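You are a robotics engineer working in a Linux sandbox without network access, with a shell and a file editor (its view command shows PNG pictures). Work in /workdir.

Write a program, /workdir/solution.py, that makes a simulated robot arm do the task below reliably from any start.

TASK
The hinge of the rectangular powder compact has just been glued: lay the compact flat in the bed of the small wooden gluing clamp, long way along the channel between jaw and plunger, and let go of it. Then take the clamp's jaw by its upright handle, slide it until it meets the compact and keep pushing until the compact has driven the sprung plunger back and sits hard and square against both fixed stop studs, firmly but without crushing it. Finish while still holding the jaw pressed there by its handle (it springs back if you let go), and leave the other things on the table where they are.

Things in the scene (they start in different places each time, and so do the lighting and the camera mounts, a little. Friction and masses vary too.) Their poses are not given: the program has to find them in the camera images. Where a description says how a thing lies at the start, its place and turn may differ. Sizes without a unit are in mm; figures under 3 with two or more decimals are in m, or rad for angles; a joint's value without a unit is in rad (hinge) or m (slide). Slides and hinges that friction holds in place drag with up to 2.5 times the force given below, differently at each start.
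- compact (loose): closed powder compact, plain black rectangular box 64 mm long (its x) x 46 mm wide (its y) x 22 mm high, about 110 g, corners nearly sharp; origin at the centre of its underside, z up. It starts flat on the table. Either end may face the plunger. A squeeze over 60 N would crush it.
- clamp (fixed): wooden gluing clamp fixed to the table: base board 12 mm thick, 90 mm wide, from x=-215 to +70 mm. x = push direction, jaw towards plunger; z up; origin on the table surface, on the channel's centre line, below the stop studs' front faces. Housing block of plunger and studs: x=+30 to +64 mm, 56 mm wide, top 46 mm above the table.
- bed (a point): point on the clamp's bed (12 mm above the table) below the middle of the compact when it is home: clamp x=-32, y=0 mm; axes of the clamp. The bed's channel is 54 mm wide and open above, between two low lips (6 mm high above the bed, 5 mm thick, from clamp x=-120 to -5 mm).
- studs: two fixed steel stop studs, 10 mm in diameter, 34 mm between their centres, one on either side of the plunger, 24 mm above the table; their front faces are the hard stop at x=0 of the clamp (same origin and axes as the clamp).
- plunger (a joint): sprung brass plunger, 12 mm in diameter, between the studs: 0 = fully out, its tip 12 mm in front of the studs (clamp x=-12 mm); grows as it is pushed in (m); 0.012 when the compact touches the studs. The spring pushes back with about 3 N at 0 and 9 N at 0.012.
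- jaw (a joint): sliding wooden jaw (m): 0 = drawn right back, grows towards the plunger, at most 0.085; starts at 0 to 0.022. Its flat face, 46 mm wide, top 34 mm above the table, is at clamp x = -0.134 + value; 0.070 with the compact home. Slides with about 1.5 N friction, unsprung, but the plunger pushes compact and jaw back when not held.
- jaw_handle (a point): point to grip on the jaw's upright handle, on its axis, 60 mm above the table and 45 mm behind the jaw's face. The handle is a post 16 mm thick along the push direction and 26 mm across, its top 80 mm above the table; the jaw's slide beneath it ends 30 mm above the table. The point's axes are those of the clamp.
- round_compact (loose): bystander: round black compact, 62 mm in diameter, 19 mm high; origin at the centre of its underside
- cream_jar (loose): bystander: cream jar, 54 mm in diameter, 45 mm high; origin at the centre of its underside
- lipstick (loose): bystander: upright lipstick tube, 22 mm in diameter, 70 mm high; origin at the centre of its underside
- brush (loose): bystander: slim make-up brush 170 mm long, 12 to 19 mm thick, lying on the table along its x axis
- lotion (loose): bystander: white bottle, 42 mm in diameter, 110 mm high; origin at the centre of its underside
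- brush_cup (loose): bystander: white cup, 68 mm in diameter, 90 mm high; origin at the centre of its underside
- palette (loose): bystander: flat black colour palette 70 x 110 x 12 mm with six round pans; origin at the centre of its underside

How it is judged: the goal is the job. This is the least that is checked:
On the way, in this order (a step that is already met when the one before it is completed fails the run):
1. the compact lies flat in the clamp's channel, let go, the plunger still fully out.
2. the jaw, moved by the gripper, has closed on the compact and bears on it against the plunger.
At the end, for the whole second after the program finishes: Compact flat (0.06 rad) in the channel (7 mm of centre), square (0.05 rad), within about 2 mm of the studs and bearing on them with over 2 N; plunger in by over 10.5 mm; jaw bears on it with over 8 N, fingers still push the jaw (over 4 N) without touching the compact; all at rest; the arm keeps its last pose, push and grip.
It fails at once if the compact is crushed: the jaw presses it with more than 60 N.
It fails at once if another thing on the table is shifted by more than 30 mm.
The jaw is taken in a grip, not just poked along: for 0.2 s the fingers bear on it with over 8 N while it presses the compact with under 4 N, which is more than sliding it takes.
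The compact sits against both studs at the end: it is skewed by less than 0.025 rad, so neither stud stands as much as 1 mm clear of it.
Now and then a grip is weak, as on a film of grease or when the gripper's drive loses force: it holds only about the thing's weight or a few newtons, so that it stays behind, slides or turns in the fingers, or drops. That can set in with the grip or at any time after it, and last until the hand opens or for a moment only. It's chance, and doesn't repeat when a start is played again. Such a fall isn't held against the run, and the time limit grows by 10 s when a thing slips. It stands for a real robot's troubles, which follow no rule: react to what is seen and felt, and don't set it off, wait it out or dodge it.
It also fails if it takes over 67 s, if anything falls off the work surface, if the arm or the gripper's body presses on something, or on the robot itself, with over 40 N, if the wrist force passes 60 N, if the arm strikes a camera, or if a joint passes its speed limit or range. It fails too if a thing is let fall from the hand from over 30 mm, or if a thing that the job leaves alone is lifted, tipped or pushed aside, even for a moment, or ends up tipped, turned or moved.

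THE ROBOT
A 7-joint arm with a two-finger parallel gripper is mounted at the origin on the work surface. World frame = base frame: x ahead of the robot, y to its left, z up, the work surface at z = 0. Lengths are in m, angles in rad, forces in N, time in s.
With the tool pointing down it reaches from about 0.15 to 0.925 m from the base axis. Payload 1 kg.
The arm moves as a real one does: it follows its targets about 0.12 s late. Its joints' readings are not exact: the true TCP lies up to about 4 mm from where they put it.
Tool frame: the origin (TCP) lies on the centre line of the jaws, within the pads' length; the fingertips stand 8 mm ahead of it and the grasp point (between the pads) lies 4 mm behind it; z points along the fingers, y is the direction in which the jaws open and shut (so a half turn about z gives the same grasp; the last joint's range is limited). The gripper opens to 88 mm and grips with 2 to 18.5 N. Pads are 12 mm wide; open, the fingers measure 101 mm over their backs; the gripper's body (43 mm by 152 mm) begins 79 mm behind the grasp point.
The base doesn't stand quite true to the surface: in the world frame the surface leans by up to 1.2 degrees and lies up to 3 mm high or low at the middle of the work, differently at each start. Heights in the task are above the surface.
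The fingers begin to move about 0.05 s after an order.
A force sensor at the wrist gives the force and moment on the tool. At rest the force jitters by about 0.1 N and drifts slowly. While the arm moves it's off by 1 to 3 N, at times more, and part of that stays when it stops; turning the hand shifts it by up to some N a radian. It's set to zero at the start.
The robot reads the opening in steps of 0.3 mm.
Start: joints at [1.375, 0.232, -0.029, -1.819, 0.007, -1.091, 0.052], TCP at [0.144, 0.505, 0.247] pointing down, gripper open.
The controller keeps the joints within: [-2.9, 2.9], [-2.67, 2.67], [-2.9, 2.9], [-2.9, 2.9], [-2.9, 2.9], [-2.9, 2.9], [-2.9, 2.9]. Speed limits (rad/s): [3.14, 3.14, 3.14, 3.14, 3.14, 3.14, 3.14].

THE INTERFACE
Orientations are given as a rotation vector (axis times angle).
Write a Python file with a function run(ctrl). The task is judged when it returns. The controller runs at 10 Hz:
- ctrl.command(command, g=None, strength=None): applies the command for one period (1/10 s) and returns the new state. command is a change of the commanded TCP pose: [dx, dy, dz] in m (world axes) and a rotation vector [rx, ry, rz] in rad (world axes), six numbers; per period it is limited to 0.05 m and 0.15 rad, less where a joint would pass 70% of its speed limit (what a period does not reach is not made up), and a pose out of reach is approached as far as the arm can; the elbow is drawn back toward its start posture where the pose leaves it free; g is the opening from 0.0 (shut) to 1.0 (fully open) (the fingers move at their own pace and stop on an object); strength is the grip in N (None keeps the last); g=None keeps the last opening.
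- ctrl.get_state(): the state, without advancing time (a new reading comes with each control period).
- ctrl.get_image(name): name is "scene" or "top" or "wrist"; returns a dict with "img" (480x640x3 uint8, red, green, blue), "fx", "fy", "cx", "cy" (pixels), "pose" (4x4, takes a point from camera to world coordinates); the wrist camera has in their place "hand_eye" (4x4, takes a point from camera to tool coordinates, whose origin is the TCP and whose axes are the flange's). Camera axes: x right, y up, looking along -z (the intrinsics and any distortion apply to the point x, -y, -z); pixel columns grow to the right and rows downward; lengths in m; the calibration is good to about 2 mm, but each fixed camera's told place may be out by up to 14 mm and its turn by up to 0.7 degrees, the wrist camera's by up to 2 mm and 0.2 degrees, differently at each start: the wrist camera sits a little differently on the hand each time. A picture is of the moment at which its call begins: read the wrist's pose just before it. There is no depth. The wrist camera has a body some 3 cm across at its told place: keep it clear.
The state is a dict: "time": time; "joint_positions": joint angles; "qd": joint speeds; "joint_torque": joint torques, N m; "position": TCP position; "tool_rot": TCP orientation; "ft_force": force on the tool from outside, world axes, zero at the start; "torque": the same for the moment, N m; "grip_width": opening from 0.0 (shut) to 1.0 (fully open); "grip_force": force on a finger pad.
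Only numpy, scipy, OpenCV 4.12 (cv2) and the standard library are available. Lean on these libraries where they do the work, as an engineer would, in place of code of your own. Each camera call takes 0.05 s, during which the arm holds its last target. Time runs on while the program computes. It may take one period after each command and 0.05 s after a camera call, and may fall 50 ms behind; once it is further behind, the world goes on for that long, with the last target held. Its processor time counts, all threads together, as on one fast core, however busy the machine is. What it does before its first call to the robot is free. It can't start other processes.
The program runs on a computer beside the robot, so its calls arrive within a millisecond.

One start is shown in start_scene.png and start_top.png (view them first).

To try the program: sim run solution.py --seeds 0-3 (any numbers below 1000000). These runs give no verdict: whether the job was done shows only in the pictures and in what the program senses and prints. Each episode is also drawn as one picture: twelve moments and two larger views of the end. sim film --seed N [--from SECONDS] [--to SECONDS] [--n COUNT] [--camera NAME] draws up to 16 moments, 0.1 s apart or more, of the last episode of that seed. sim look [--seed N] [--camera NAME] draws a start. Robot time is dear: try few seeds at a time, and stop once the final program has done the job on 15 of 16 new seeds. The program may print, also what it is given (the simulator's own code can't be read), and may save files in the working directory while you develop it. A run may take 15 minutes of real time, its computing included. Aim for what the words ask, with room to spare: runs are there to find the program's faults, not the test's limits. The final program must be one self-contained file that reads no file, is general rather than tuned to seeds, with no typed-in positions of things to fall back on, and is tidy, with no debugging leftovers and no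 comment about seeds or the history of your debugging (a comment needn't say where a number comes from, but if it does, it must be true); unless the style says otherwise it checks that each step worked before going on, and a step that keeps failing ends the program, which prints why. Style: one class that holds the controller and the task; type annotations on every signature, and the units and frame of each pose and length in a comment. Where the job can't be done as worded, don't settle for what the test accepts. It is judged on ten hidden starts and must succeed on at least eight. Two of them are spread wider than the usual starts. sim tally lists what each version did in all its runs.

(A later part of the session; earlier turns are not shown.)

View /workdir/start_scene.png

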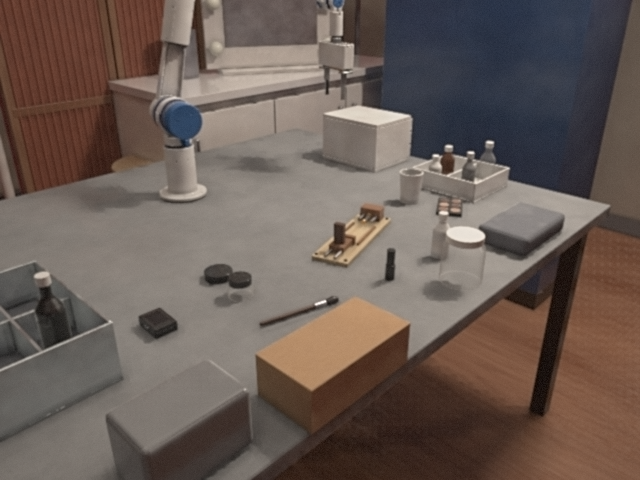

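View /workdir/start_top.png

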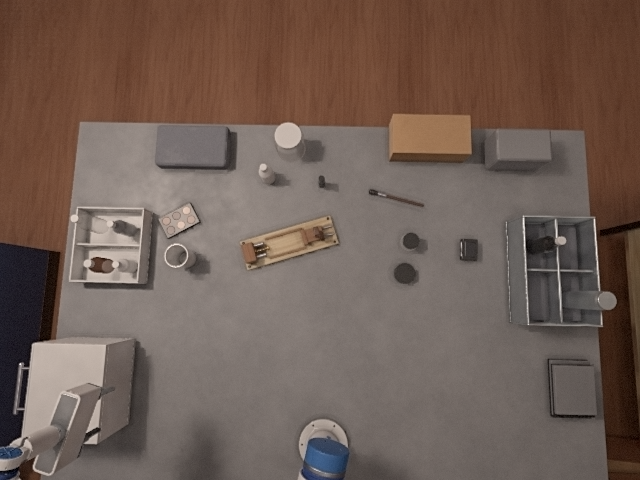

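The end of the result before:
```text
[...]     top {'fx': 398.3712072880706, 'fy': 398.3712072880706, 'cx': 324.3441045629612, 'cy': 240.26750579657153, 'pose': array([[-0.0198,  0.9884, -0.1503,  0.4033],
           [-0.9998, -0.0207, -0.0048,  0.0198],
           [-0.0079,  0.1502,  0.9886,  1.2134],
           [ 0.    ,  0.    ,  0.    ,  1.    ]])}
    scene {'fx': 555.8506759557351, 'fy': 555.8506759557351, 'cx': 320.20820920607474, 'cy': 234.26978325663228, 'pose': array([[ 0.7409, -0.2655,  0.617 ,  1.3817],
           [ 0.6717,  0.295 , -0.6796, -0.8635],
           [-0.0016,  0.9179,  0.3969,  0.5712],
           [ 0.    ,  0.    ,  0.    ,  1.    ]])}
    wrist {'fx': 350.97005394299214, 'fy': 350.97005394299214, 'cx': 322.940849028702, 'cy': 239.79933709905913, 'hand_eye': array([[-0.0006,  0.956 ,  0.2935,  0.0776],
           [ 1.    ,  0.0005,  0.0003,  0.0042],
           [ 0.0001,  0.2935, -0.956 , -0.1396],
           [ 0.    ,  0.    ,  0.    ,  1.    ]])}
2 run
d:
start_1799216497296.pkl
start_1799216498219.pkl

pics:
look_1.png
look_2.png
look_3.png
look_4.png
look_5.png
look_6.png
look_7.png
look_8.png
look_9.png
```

```bash
cd /workdir; python3 -c "
import cv2,numpy as np
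im=[cv2.resize(cv2.imread(f'pics/look_{i}.png')[160:320,190:490],None,fx=3,fy=3,interpolation=cv2.INTER_CUBIC) for i in range(1,9)]
cv2.imwrite('m.png',np.vstack([np.hstack(im[i:i+2]) for i in (0,2,4,6)]))"
```

View /workdir/m.png

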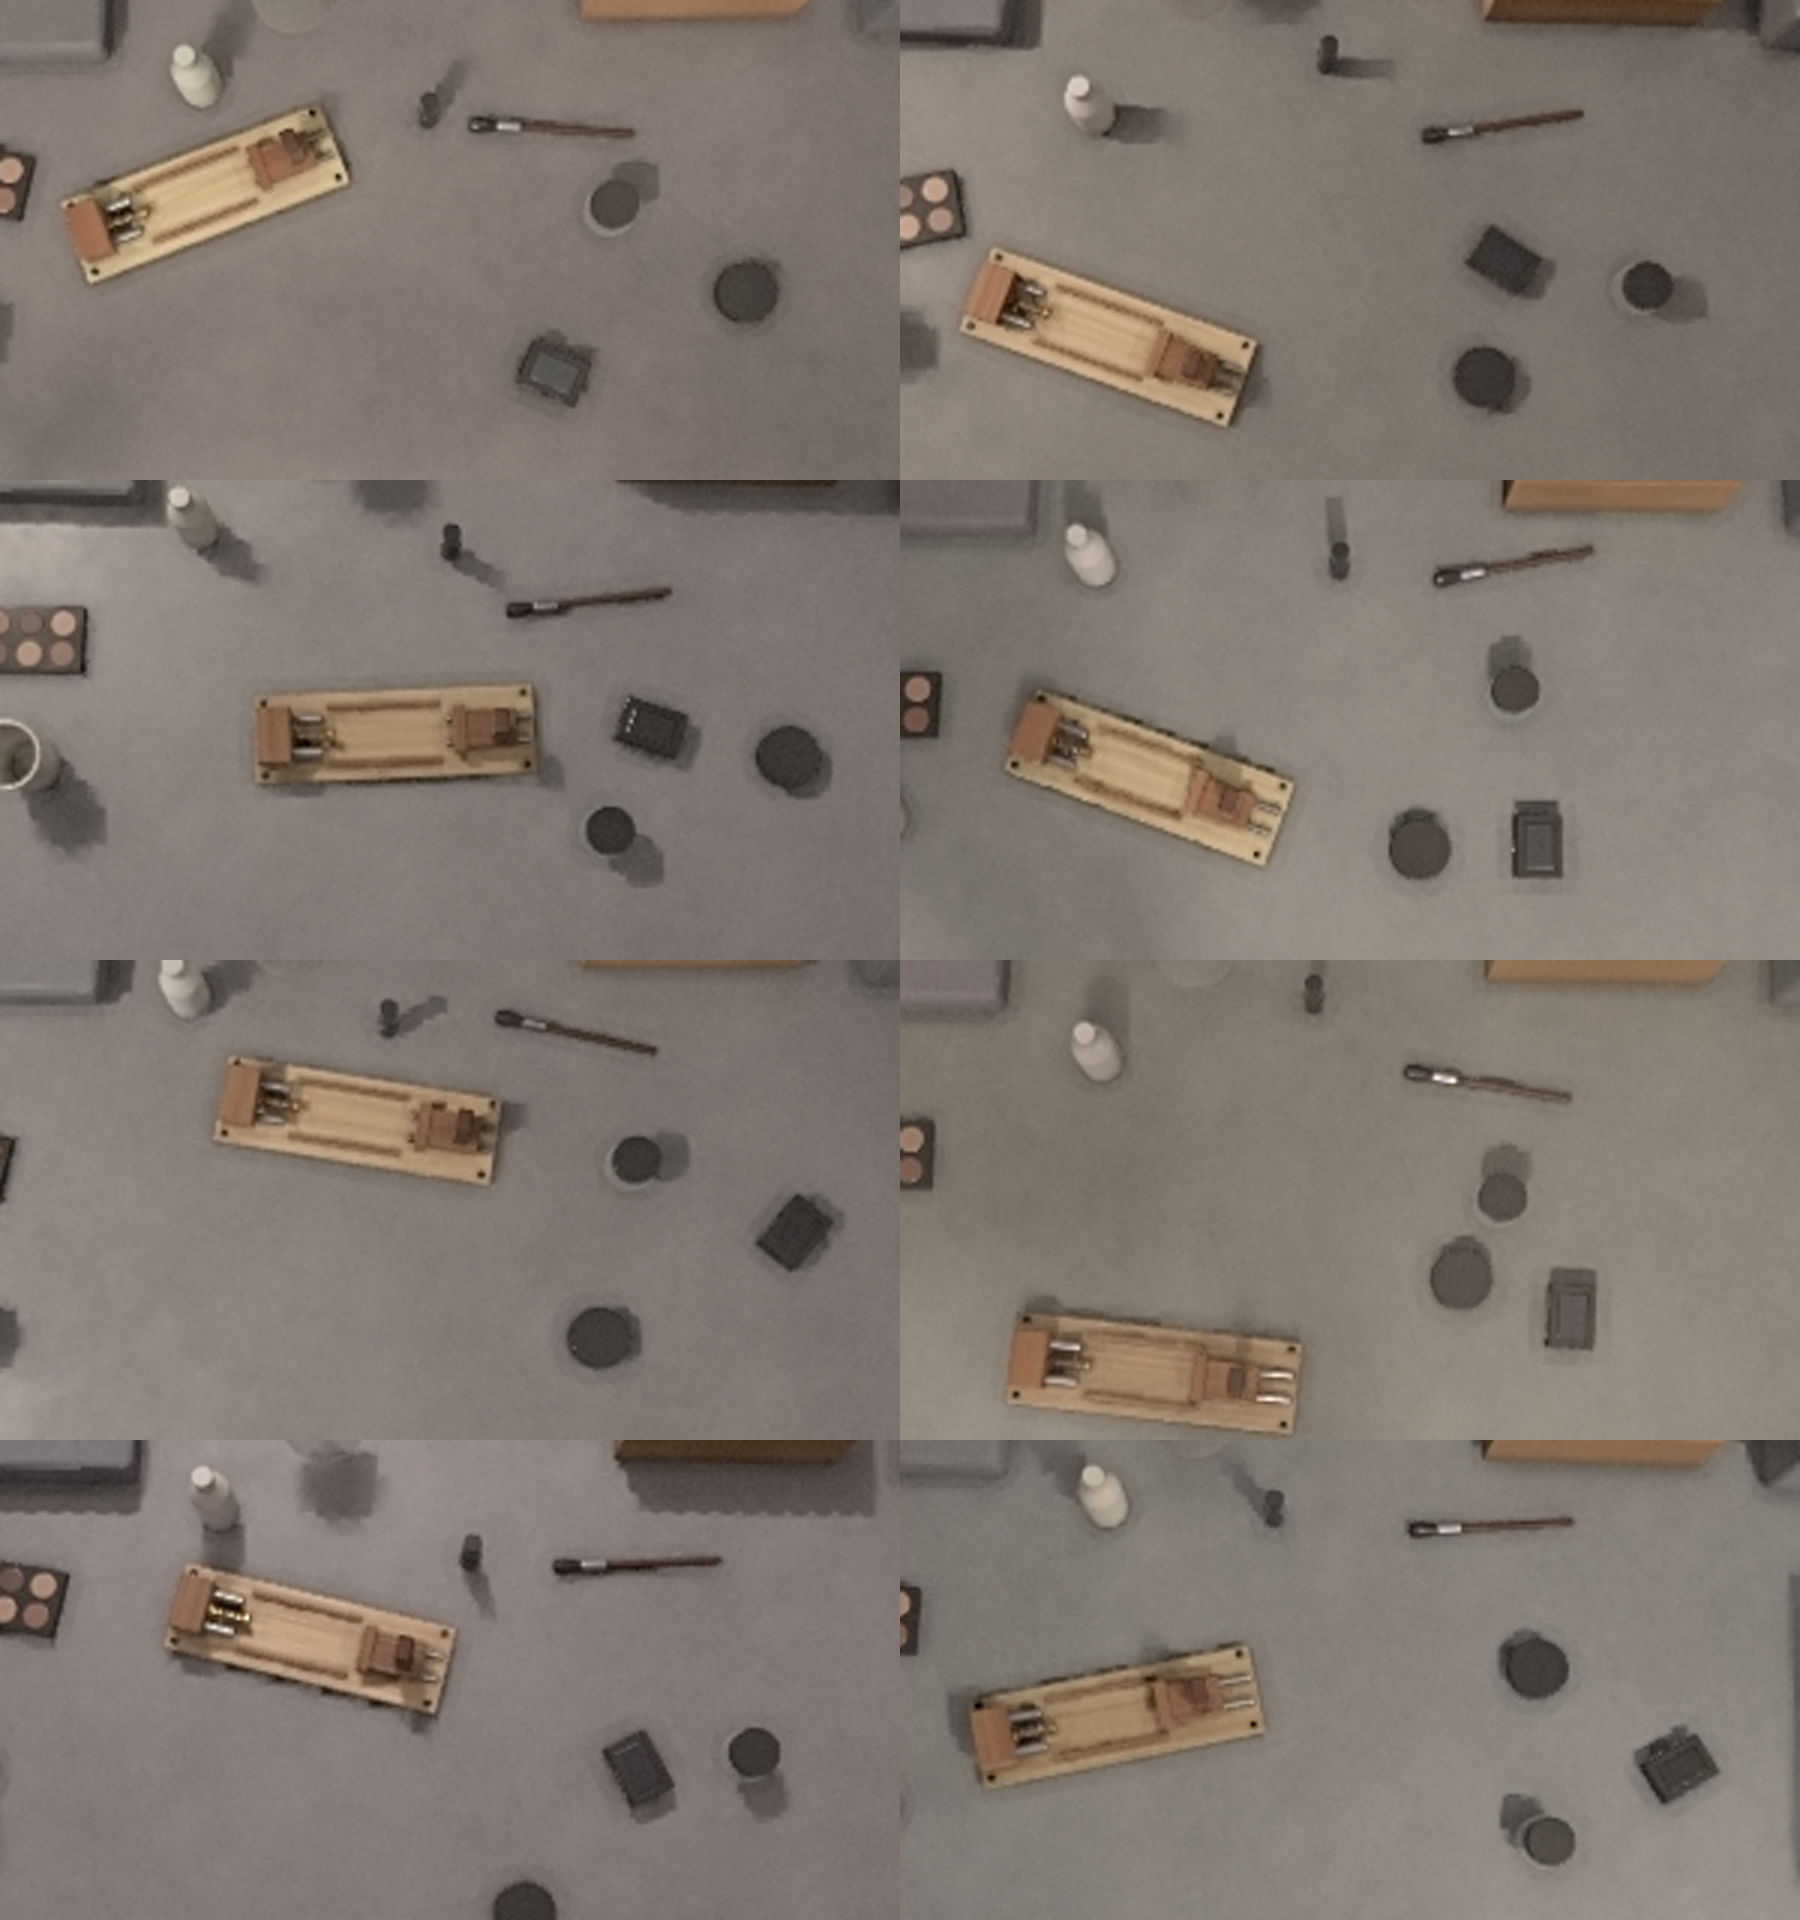

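```bash
cd /workdir; cat > probe1.py <<'E'
import numpy as np, pickle, time, cv2
from scipy.spatial.transform import Rotation as Rot
def down(yaw): return Rot.from_euler('z',yaw)*Rot.from_euler('x',np.pi)
def rect(im,z,res=0.002,x0=0.15,x1=0.9,y0=-0.6,y1=0.5):
    X,Y=np.meshgrid(np.arange(x0,x1,res),np.arange(y0,y1,res))
    P=np.stack([X,Y,np.full_like(X,z)],-1); T=im['pose']
    c=(P-T[:3,3])@T[:3,:3]
    u=im['cx']+im['fx']*c[...,0]/-c[...,2]; v=im['cy']+im['fy']*c[...,1]/c[...,2]
    return cv2.remap(im['img'],u.astype('f4'),v.astype('f4'),cv2.INTER_LINEAR)
def run(ctrl):
    np.set_printoptions(precision=4,suppress=True)
    s=ctrl.get_state(); out={'top':ctrl.get_image('top'),'scene':ctrl.get_image('scene'),'w':[],'log':[]}
    r=rect(out['top'],0.012); lab=cv2.cvtColor(r,cv2.COLOR_RGB2LAB).astype(float)
    m=(lab[...,2]-np.median(lab[...,2])>8).astype('u1'); m=cv2.morphologyEx(m,cv2.MORPH_CLOSE,np.ones((5,5)))
    best=min((cv2.minAreaRect(c) for c in cv2.findContours(m,0,1)[0]),key=lambda q:abs(max(q[1])-142)+abs(min(q[1])-45))
    c=np.array(best[0])*0.002+[0.15,-0.6]; a=np.radians(best[2]+(90 if best[1][1]>best[1][0] else 0))%np.pi
    print(best,c,a)
    g=cv2.cvtColor(rect(out['top'],0.02),cv2.COLOR_RGB2GRAY).astype('f4')
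    d=cv2.GaussianBlur(g,(0,0),7)/cv2.medianBlur(g.astype('u1'),81)
    d[250+40:]=9; d[:70]=9; d[:,:100]=9; d[:,270:]=9
    pts=[]
    for i in range(3):
        j=np.unravel_index(d.argmin(),d.shape); pts.append(np.array([j[1],j[0]])*0.002+[0.15,-0.6]); cv2.circle(d,(int(j[1]),int(j[0])),30,9,-1)
    print(pts)
    cur=[s['position'].copy(),Rot.from_rotvec(s['tool_rot'])]
    def move(p,yaw,gr=None):
        p=np.array(p); dp=p-cur[0]; dr=(down(yaw)*cur[1].inv()).as_rotvec()
        n=int(np.ceil(max(np.linalg.norm(dp)/0.025,np.linalg.norm(dr)/0.09,3)))
        f=np.linspace(0,1,n+1); f=f*f*(3-2*f)
        for k in np.diff(f):
            st=ctrl.command(np.r_[dp*k,dr*k],g=gr); out['log'].append(st)
        cur[:]=[p,down(yaw)]
        for k in range(4):
            st=ctrl.command(np.zeros(6)); out['log'].append(st)
            print(round(st['time'],2),(st['position']-p)*1000,(Rot.from_rotvec(st['tool_rot'])*cur[1].inv()).as_rotvec(),st['ft_force'])
        st=ctrl.get_state(); im=ctrl.get_image('wrist'); im['state']=st; out['w'].append(im); print(st['joint_positions'])
    move([*cur[0][:2],0.28],a)
    move([*c,0.2],a)
    move([*c,0.13],a)
    move([*c,0.14],a-np.pi/2)
    for p in pts: move([*p,0.13],np.arctan2(p[1],p[0]))
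    move([*p,0.13],np.arctan2(p[1],p[0]),0.0)
    pickle.dump(out,open('d/p1_%d.pkl'%int(time.time()*1000),'wb'))
E
sim run probe1.py --seeds 6; sim run probe1.py --seeds 1 | head -4;  sim run probe1.py --seeds 3 | head -4; ls d
```

```text
seed 6: ran (12.11 s, 0.11 s of it while the program computed)
  peaks (forces smoothed over 0.04 s; joint_speed as a share of its limit): {'wrist_N': 0.81, 'joint_speed': 0.39}
  printed:
    ((136.65574645996094, 373.2131042480469), (141.597900390625, 43.457157135009766), 84.80557250976562) [0.4233 0.1464] 1.4801364643342012
    [array([ 0.522, -0.16 ]), array([ 0.492, -0.27 ]), array([ 0.61 , -0.202])]
    0.61 [ 0.1999  0.7604 -2.2221] [ 0.0032 -0.0007 -0.0203] [ 0.1559 -0.0877  0.7695]
    0.71 [0.1665 0.3621 0.0337] [ 0.0021 -0.0005 -0.0052] [-0.2265  0.0119  0.1383]
    0.81 [ 0.0929 -0.0659  0.0259] [ 0.0006 -0.0002 -0.0014] [-0.2309  0.0173  0.0913]
    0.91 [ 0.0657 -0.1693  0.0223] [ 0.0002 -0.0002 -0.0003] [-0.1436  0.0036 -0.0517]
    [ 1.357   0.1996 -0.0067 -1.7781  0.0013 -1.1637 -0.1299]
    2.96 [-1.4322 -1.0077  0.5805] [-0.    -0.    -0.005] [-0.263  -0.4114 -0.1969]
    3.06 [-0.5511 -0.68    0.1988] [ 0.0005  0.0001 -0.0023] [-0.1695  0.1655  0.0889]
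    3.16 [-0.0709  0.0124 -0.1058] [0.     0.0003 0.0004] [-0.2587  0.5113  0.1183]
    3.26 [ 0.4351  0.4238 -0.1618] [-0.0002  0.0001  0.0009] [-0.1579  0.0494  0.0322]
    [ 0.6678  0.1904 -0.2943 -2.0078  0.0672 -0.9526 -1.1414]
    3.71 [-0.6877 -0.1409  6.2644] [-0.0013  0.0022  0.0002] [-0.6262 -0.0101 -0.8873]
    3.81 [-0.2239 -0.1194  1.1697] [-0.0007  0.0011 -0.    ] [-0.3659 -0.2243 -0.0805]
    3.91 [0.6244 0.2495 0.6592] [ 0.0006 -0.001   0.0002] [-0.2614  0.1215 -0.0878]
    4.01 [0.5144 0.2363 0.1538] [ 0.0003 -0.0006  0.0002] [-0.2613  0.2486 -0.2379]
    [ 0.6031  0.2821 -0.2314 -2.0853  0.0907 -0.7828 -1.1642]
    5.96 [-0.3844 -0.4564 -0.4367] [-0.0006  0.0003  0.0071] [ 0.3989 -0.7677  0.1334]
    6.06 [ 0.1804  0.094  -0.0676] [-0.0002 -0.0004  0.0019] [ 0.22   -0.6616  0.0199]
    6.16 [0.5962 0.3765 0.2922] [ 0.0001 -0.0009  0.0007] [ 0.3868 -0.6987  0.1049]
    6.26 [0.3097 0.2152 0.2199] [-0.0001 -0.0002  0.0002] [ 0.3216 -0.5756  0.1796]
    [ 0.7065  0.2918 -0.3512 -2.0594  0.1366 -0.8119  0.3652]
    7.71 [-1.6723  1.0162  0.3347] [-0.0008 -0.0007 -0.0018] [ 0.3649 -0.8706  0.2558]
    7.81 [-0.8264  0.1453 -0.1842] [-0.0001  0.0003 -0.0004] [ 0.3486 -0.9064  0.095 ]
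    7.91 [-0.2356  0.5733 -0.6919] [0.0002 0.0017 0.001 ] [ 0.3125 -0.954   0.0435]
    8.01 [ 0.5503  0.5938 -0.1712] [-0.      0.0007  0.0014] [ 0.3536 -1.015  -0.0651]
    [-0.0256  0.4481 -0.274  -1.8497  0.1543 -0.8651 -0.0784]
    8.66 [0.2648 3.5427 0.5366] [-0.0012 -0.001   0.0064] [-0.0178 -1.9568  0.5485]
    8.76 [-0.9286 -0.2413  0.2309] [-0.0009 -0.0001 -0.001 ] [ 0.1305 -1.3544  0.3299]
    8.86 [-0.0882  0.4336 -0.5406] [0.0004 0.0012 0.0004] [ 0.0507 -1.1162  0.1096]
    8.96 [ 0.7399  0.6483 -0.3139] [0.0003 0.0009 0.0015] [ 0.2252 -1.0877  0.0788]
    [-0.2526  0.4664 -0.2506 -1.8159  0.1453 -0.878  -0.0702]
    9.71 [-2.1278 -0.9929  0.0924] [ 0.0006 -0.0021 -0.0036] [ 0.4172 -0.3494 -0.1977]
    9.81 [-0.3252  0.5225 -0.0287] [-0.     -0.0003  0.0003] [ 0.4254 -0.955   0.3432]
    9.91 [-0.2675  0.5013 -0.2896] [-0.0002  0.0009  0.0006] [ 0.145  -0.9481  0.0278]
    10.01 [-0.0378  0.2025 -0.5504] [-0.0003  0.0012  0.0003] [ 0.1798 -0.9418 -0.1019]
    [-0.2028  0.5599 -0.0966 -1.6325  0.0621 -0.9533 -0.0013]
    10.46 [ 0.2271 -0.0608  0.0967] [-0.0002 -0.     -0.    ] [ 0.2091 -0.8731 -0.0312]
    10.56 [ 0.1645 -0.039   0.0786] [-0.0002 -0.     -0.    ] [ 0.1676 -0.9725  0.1077]
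    10.66 [ 0.1358 -0.0268  0.0675] [-0.0002 -0.     -0.    ] [ 0.2525 -1.0075  0.1912]
    10.76 [ 0.1189 -0.0141  0.0562] [-0.0002 -0.0001 -0.0001] [ 0.0705 -1.0957  0.103 ]
    [-0.2241  0.5537 -0.0668 -1.6375  0.0429 -0.9518  0.0141]
seed 6 drawn, picture: /workdir/pics/film_3_6.png
1 run
seed 1: ran (14.47 s, 0.07 s of it while the program computed)
  peaks (forces smoothed over 0.04 s; joint_speed as a share of its limit): {'wrist_N': 0.87, 'joint_speed': 0.38}
  printed:
    ((245.8713836669922, 414.1873779296875), (48.25054931640625, 143.9799346923828), 20.432828903198242) [0.6417 0.2284] 1.9274164666523677
seed 3: ran (12.98 s, 0.08 s of it while the program computed)
  peaks (forces smoothed over 0.04 s; joint_speed as a share of its limit): {'wrist_N': 0.84, 'joint_speed': 0.38}
  printed:
    ((206.0692138671875, 316.0136413574219), (45.922149658203125, 142.1941375732422), 4.0141754150390625) [0.5621 0.032 ] 1.6408569045399382
p1_1799216597266.pkl
p1_1799216608837.pkl
p1_1799216619501.pkl
start_1799216497296.pkl
start_1799216498219.pkl
```

```bash
cd /workdir; python3 -c "
import cv2,numpy as np,pickle,glob
for k,f in enumerate(sorted(glob.glob('d/p1*'))):
  o=pickle.load(open(f,'rb')); im=[w['img'][...,::-1] for w in o['w'][1:]]+[o['scene']['img'][...,::-1],o['top']['img'][...,::-1]]
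  cv2.imwrite(f'm{k}.png',np.vstack([np.hstack(im[i:i+3]) for i in (0,3,6)]))"
```

View /workdir/m0.png

View /workdir/m1.png

View /workdir/m2.png

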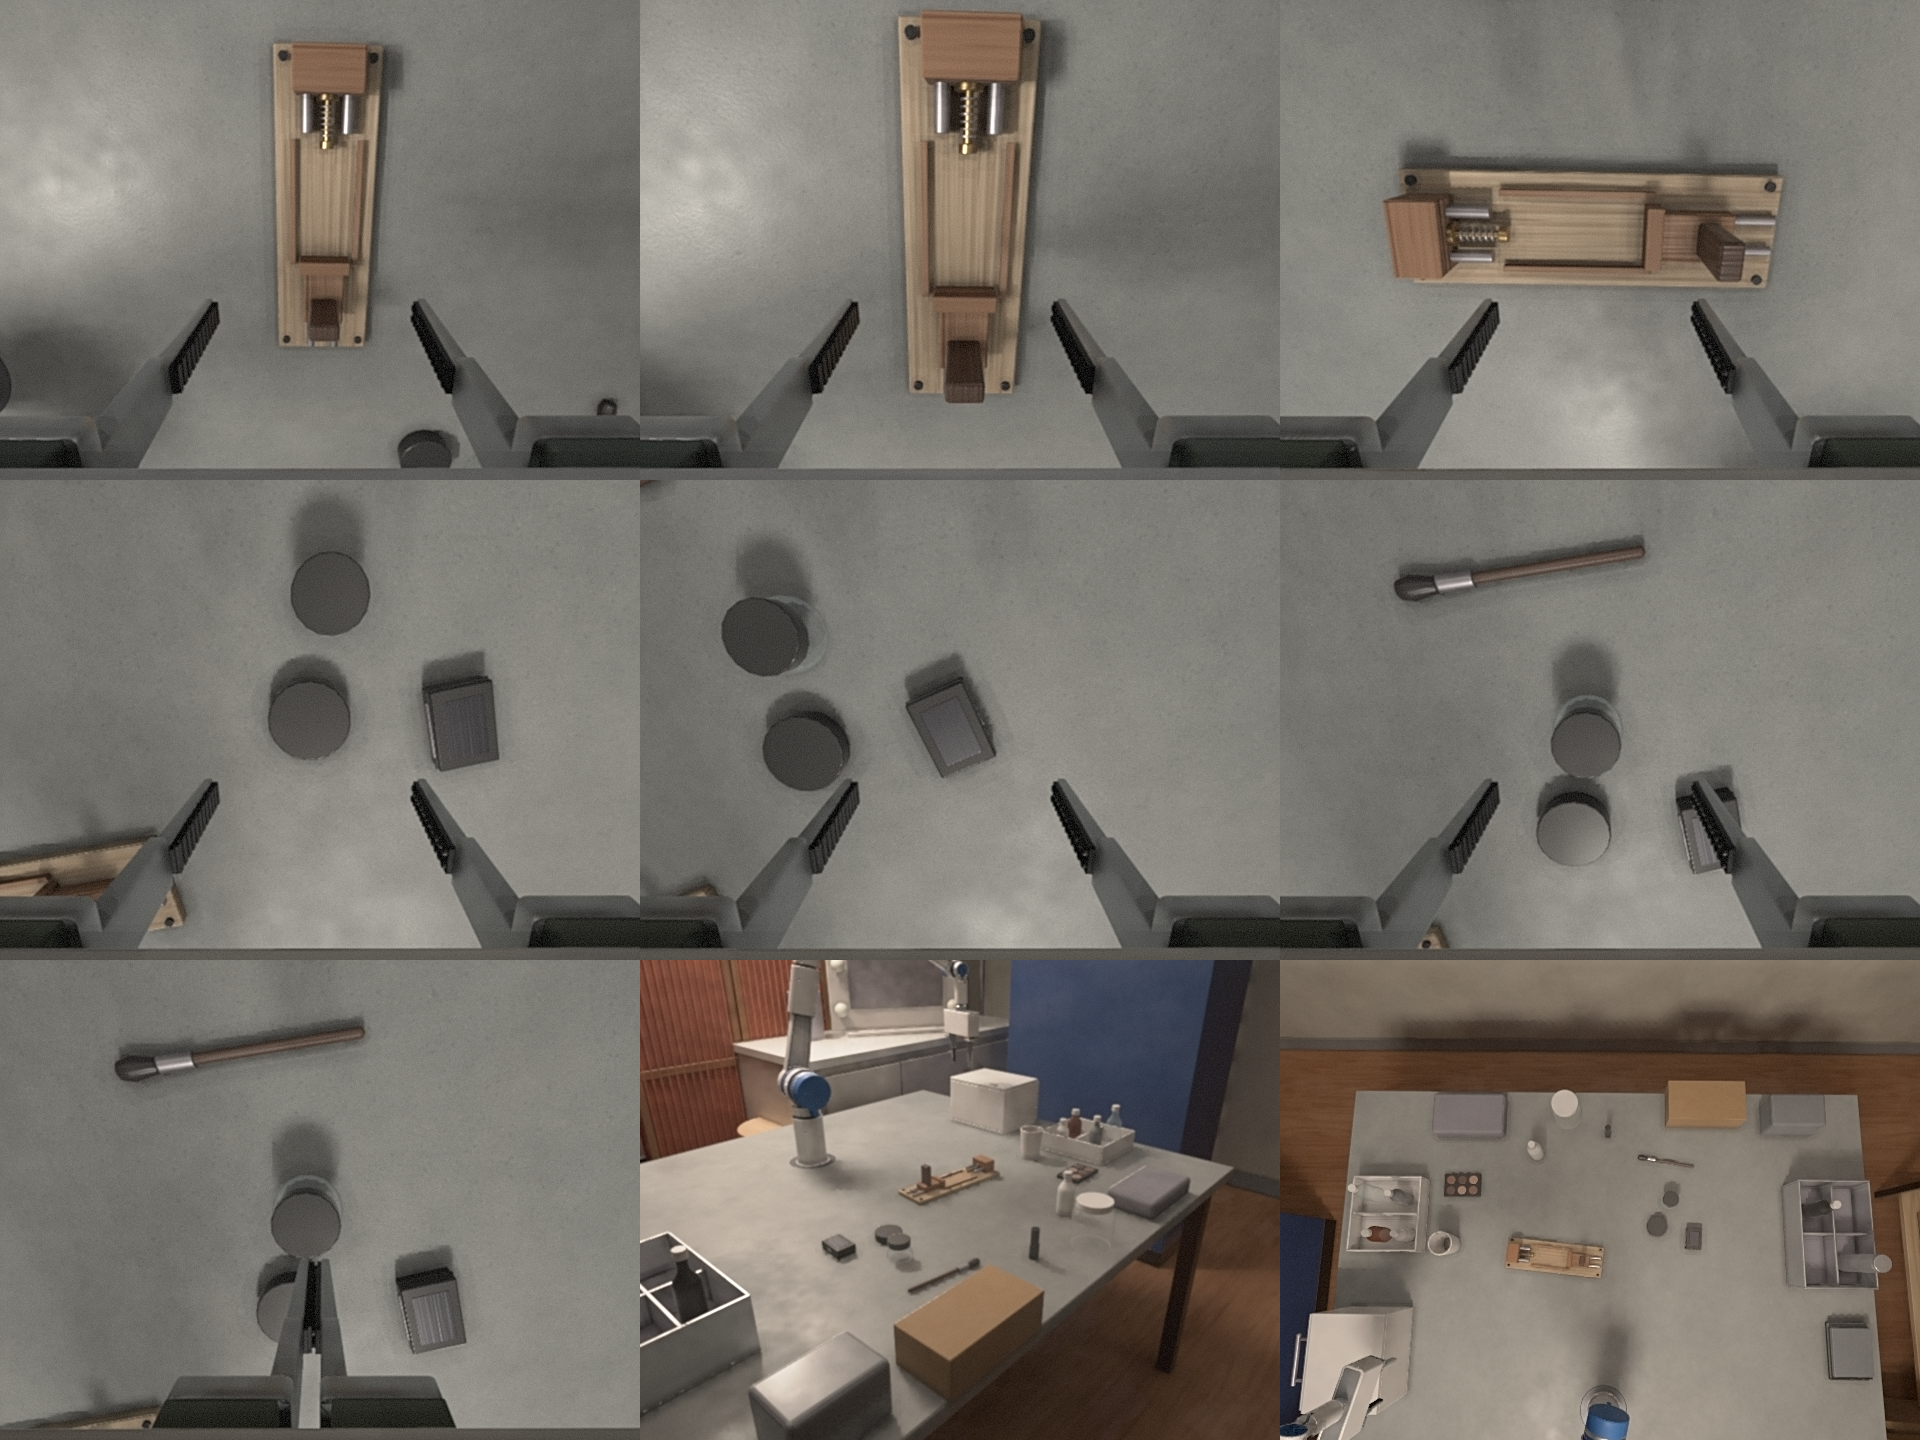

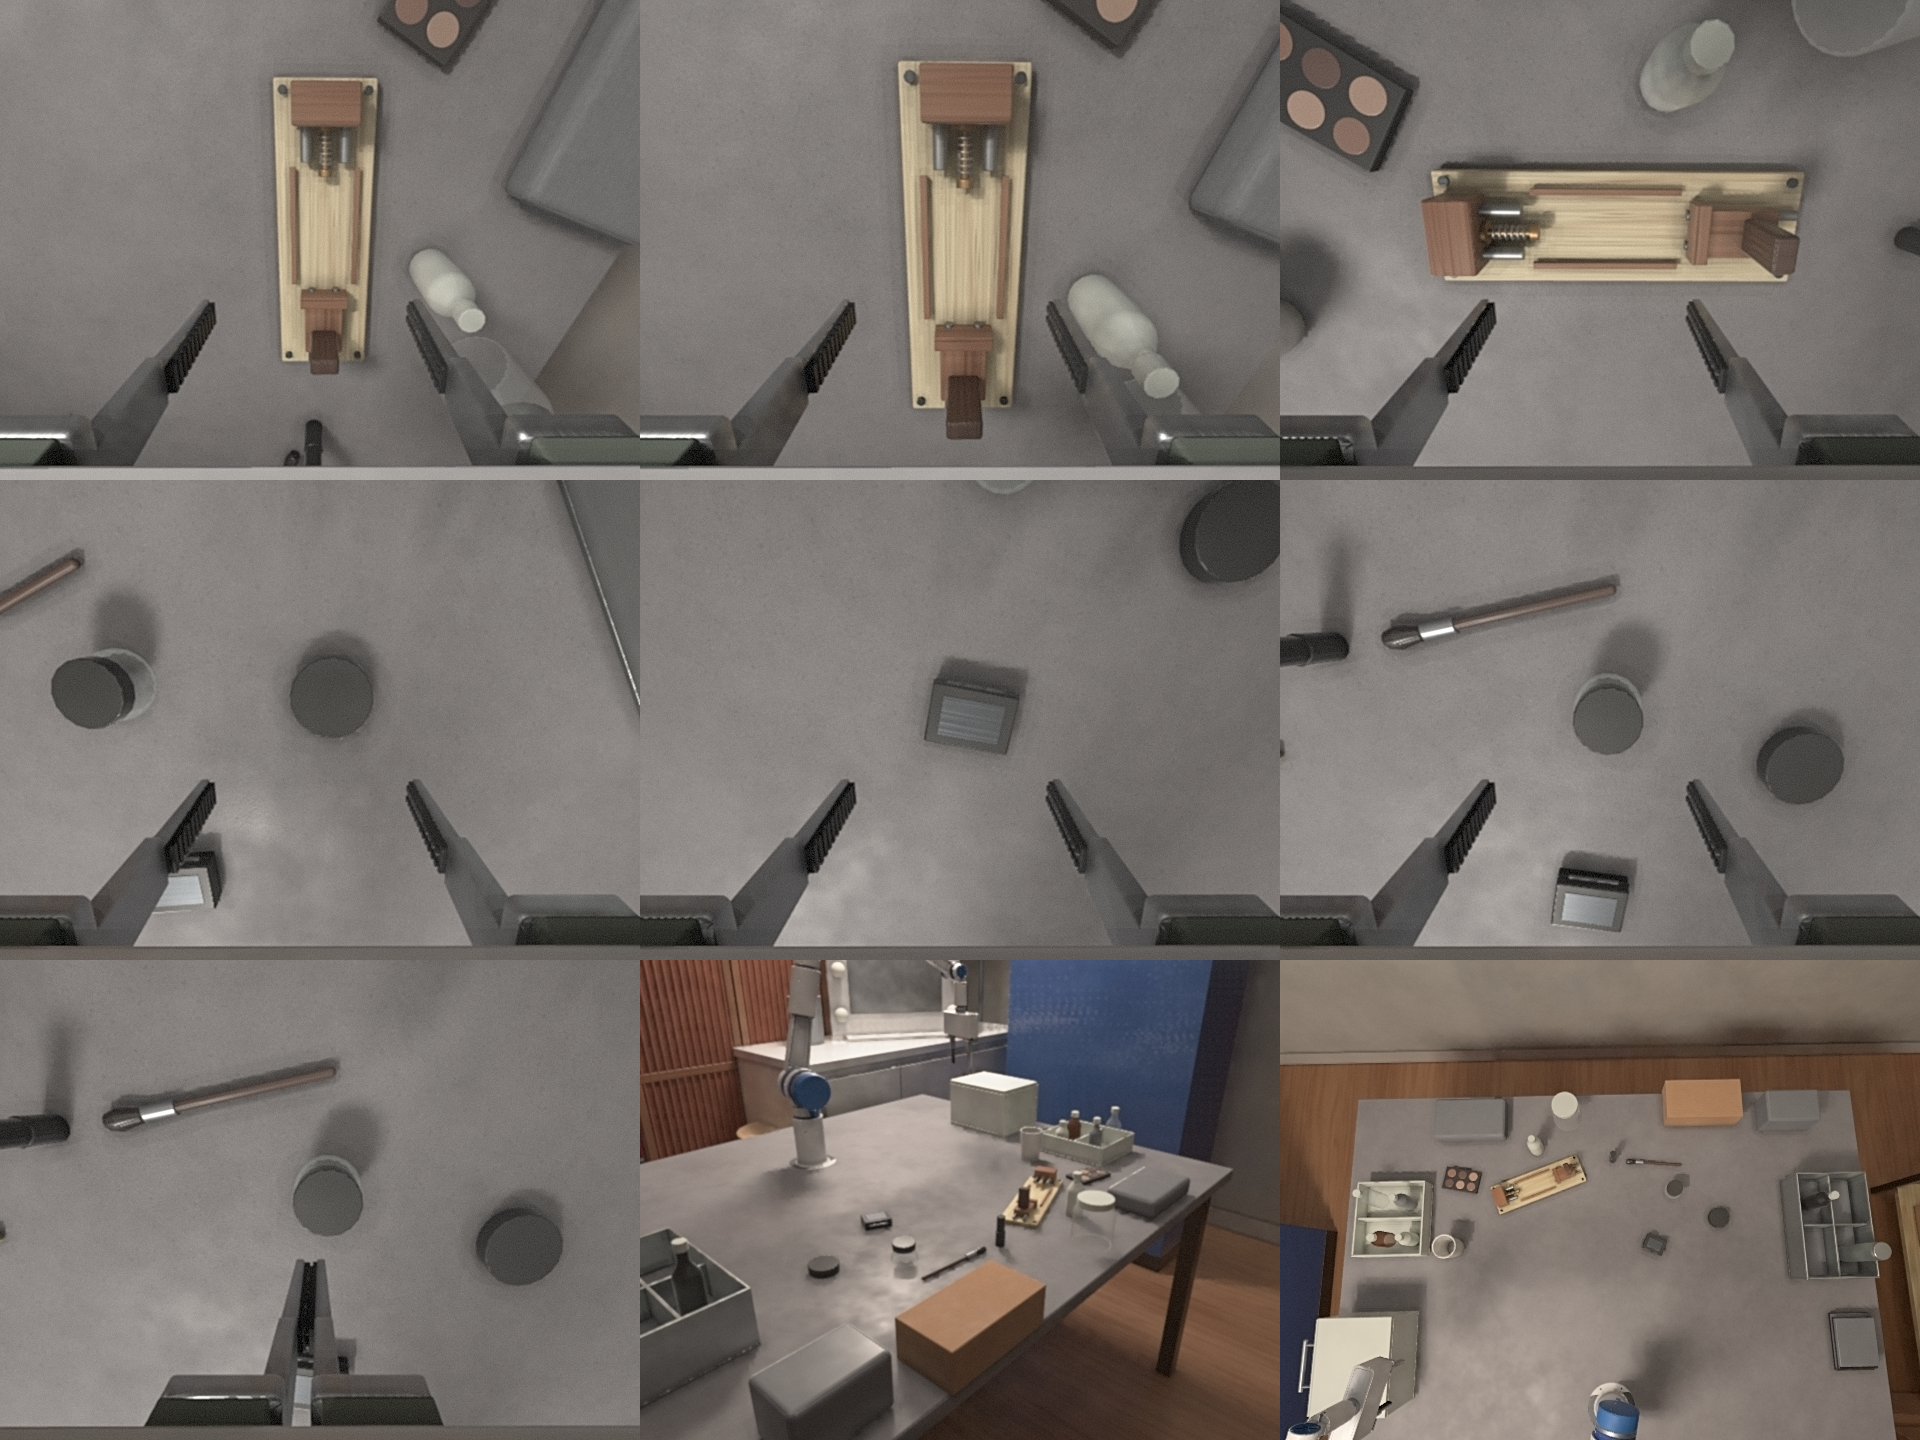

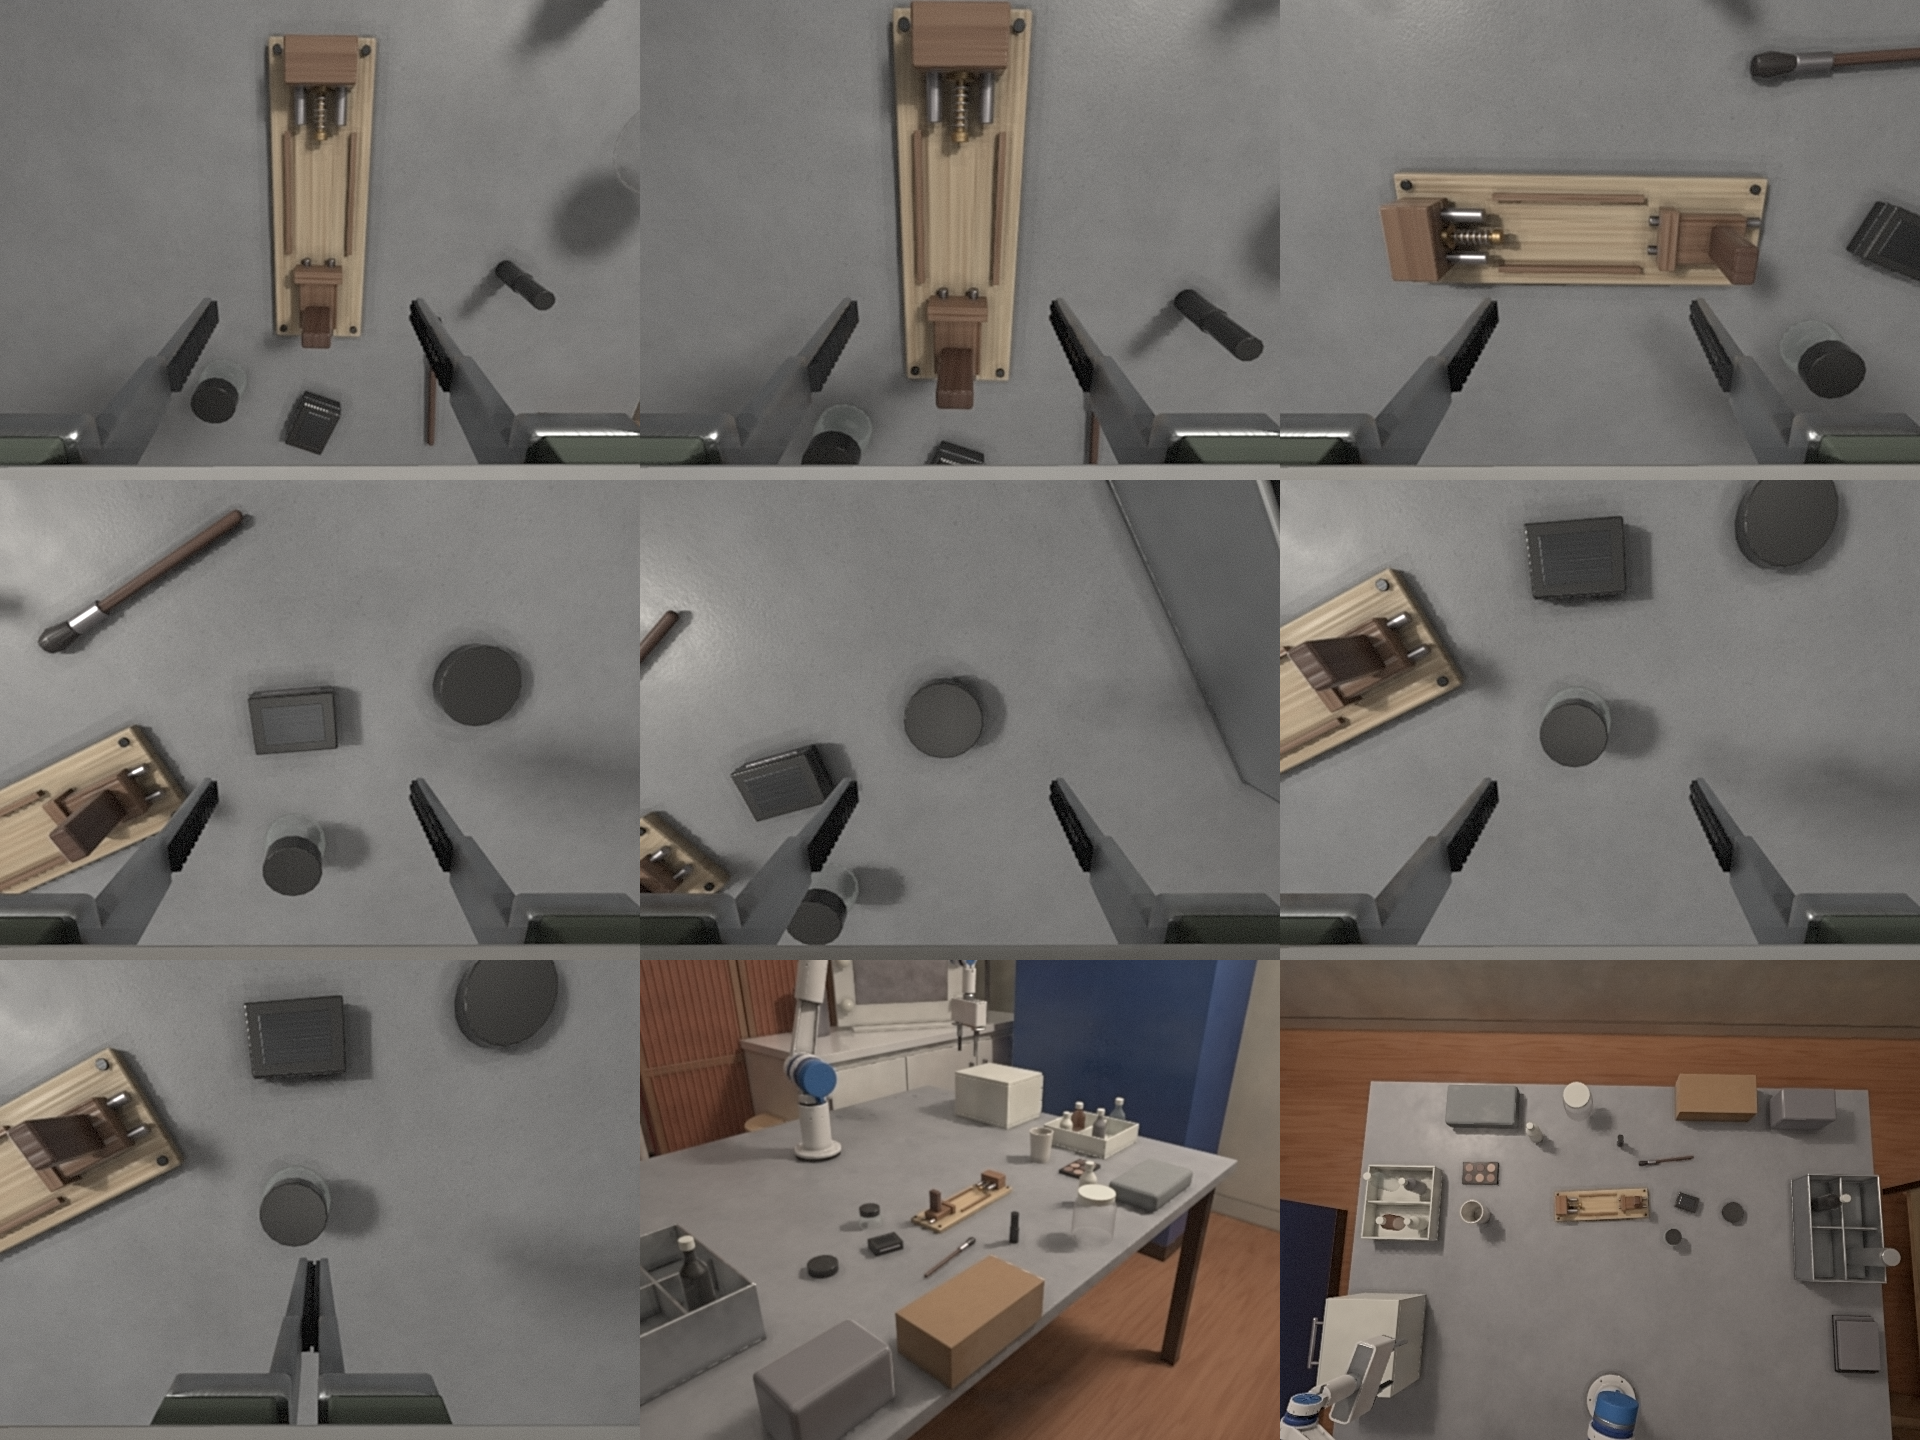

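```bash
cd /workdir; python3 -c "
import cv2,numpy as np,pickle,glob
O=[pickle.load(open(f,'rb')) for f in sorted(glob.glob('d/p1*'))]
def c(k,i,x,y): return cv2.resize(np.clip(O[k]['w'][i]['img'][y-75:y+75,x-80:x+80,::-1]*1.6,0,255).astype('u1'),None,fx=4,fy=4,interpolation=cv2.INTER_CUBIC)
a=np.hstack([c(0,4,460,240),c(0,5,310,245),c(1,5,332,235)]); b=np.hstack([c(2,4,293,240),c(2,6,297,80),c(1,6,312,400)])
r=[]
for k in range(3):
  I=np.log(O[k]['w'][2]['img'].astype('f4')+5)[:,160:480]
  r+= [np.clip((I[...,0]-I[...,2])*300+30,0,255),np.clip((I[...,0]-I[...,1])*500+30,0,255)]
r=cv2.cvtColor(np.hstack(r).astype('u1'),cv2.COLOR_GRAY2BGR)
cv2.imwrite('m.png',np.vstack([a,b,r]))"
```

View /workdir/m.png

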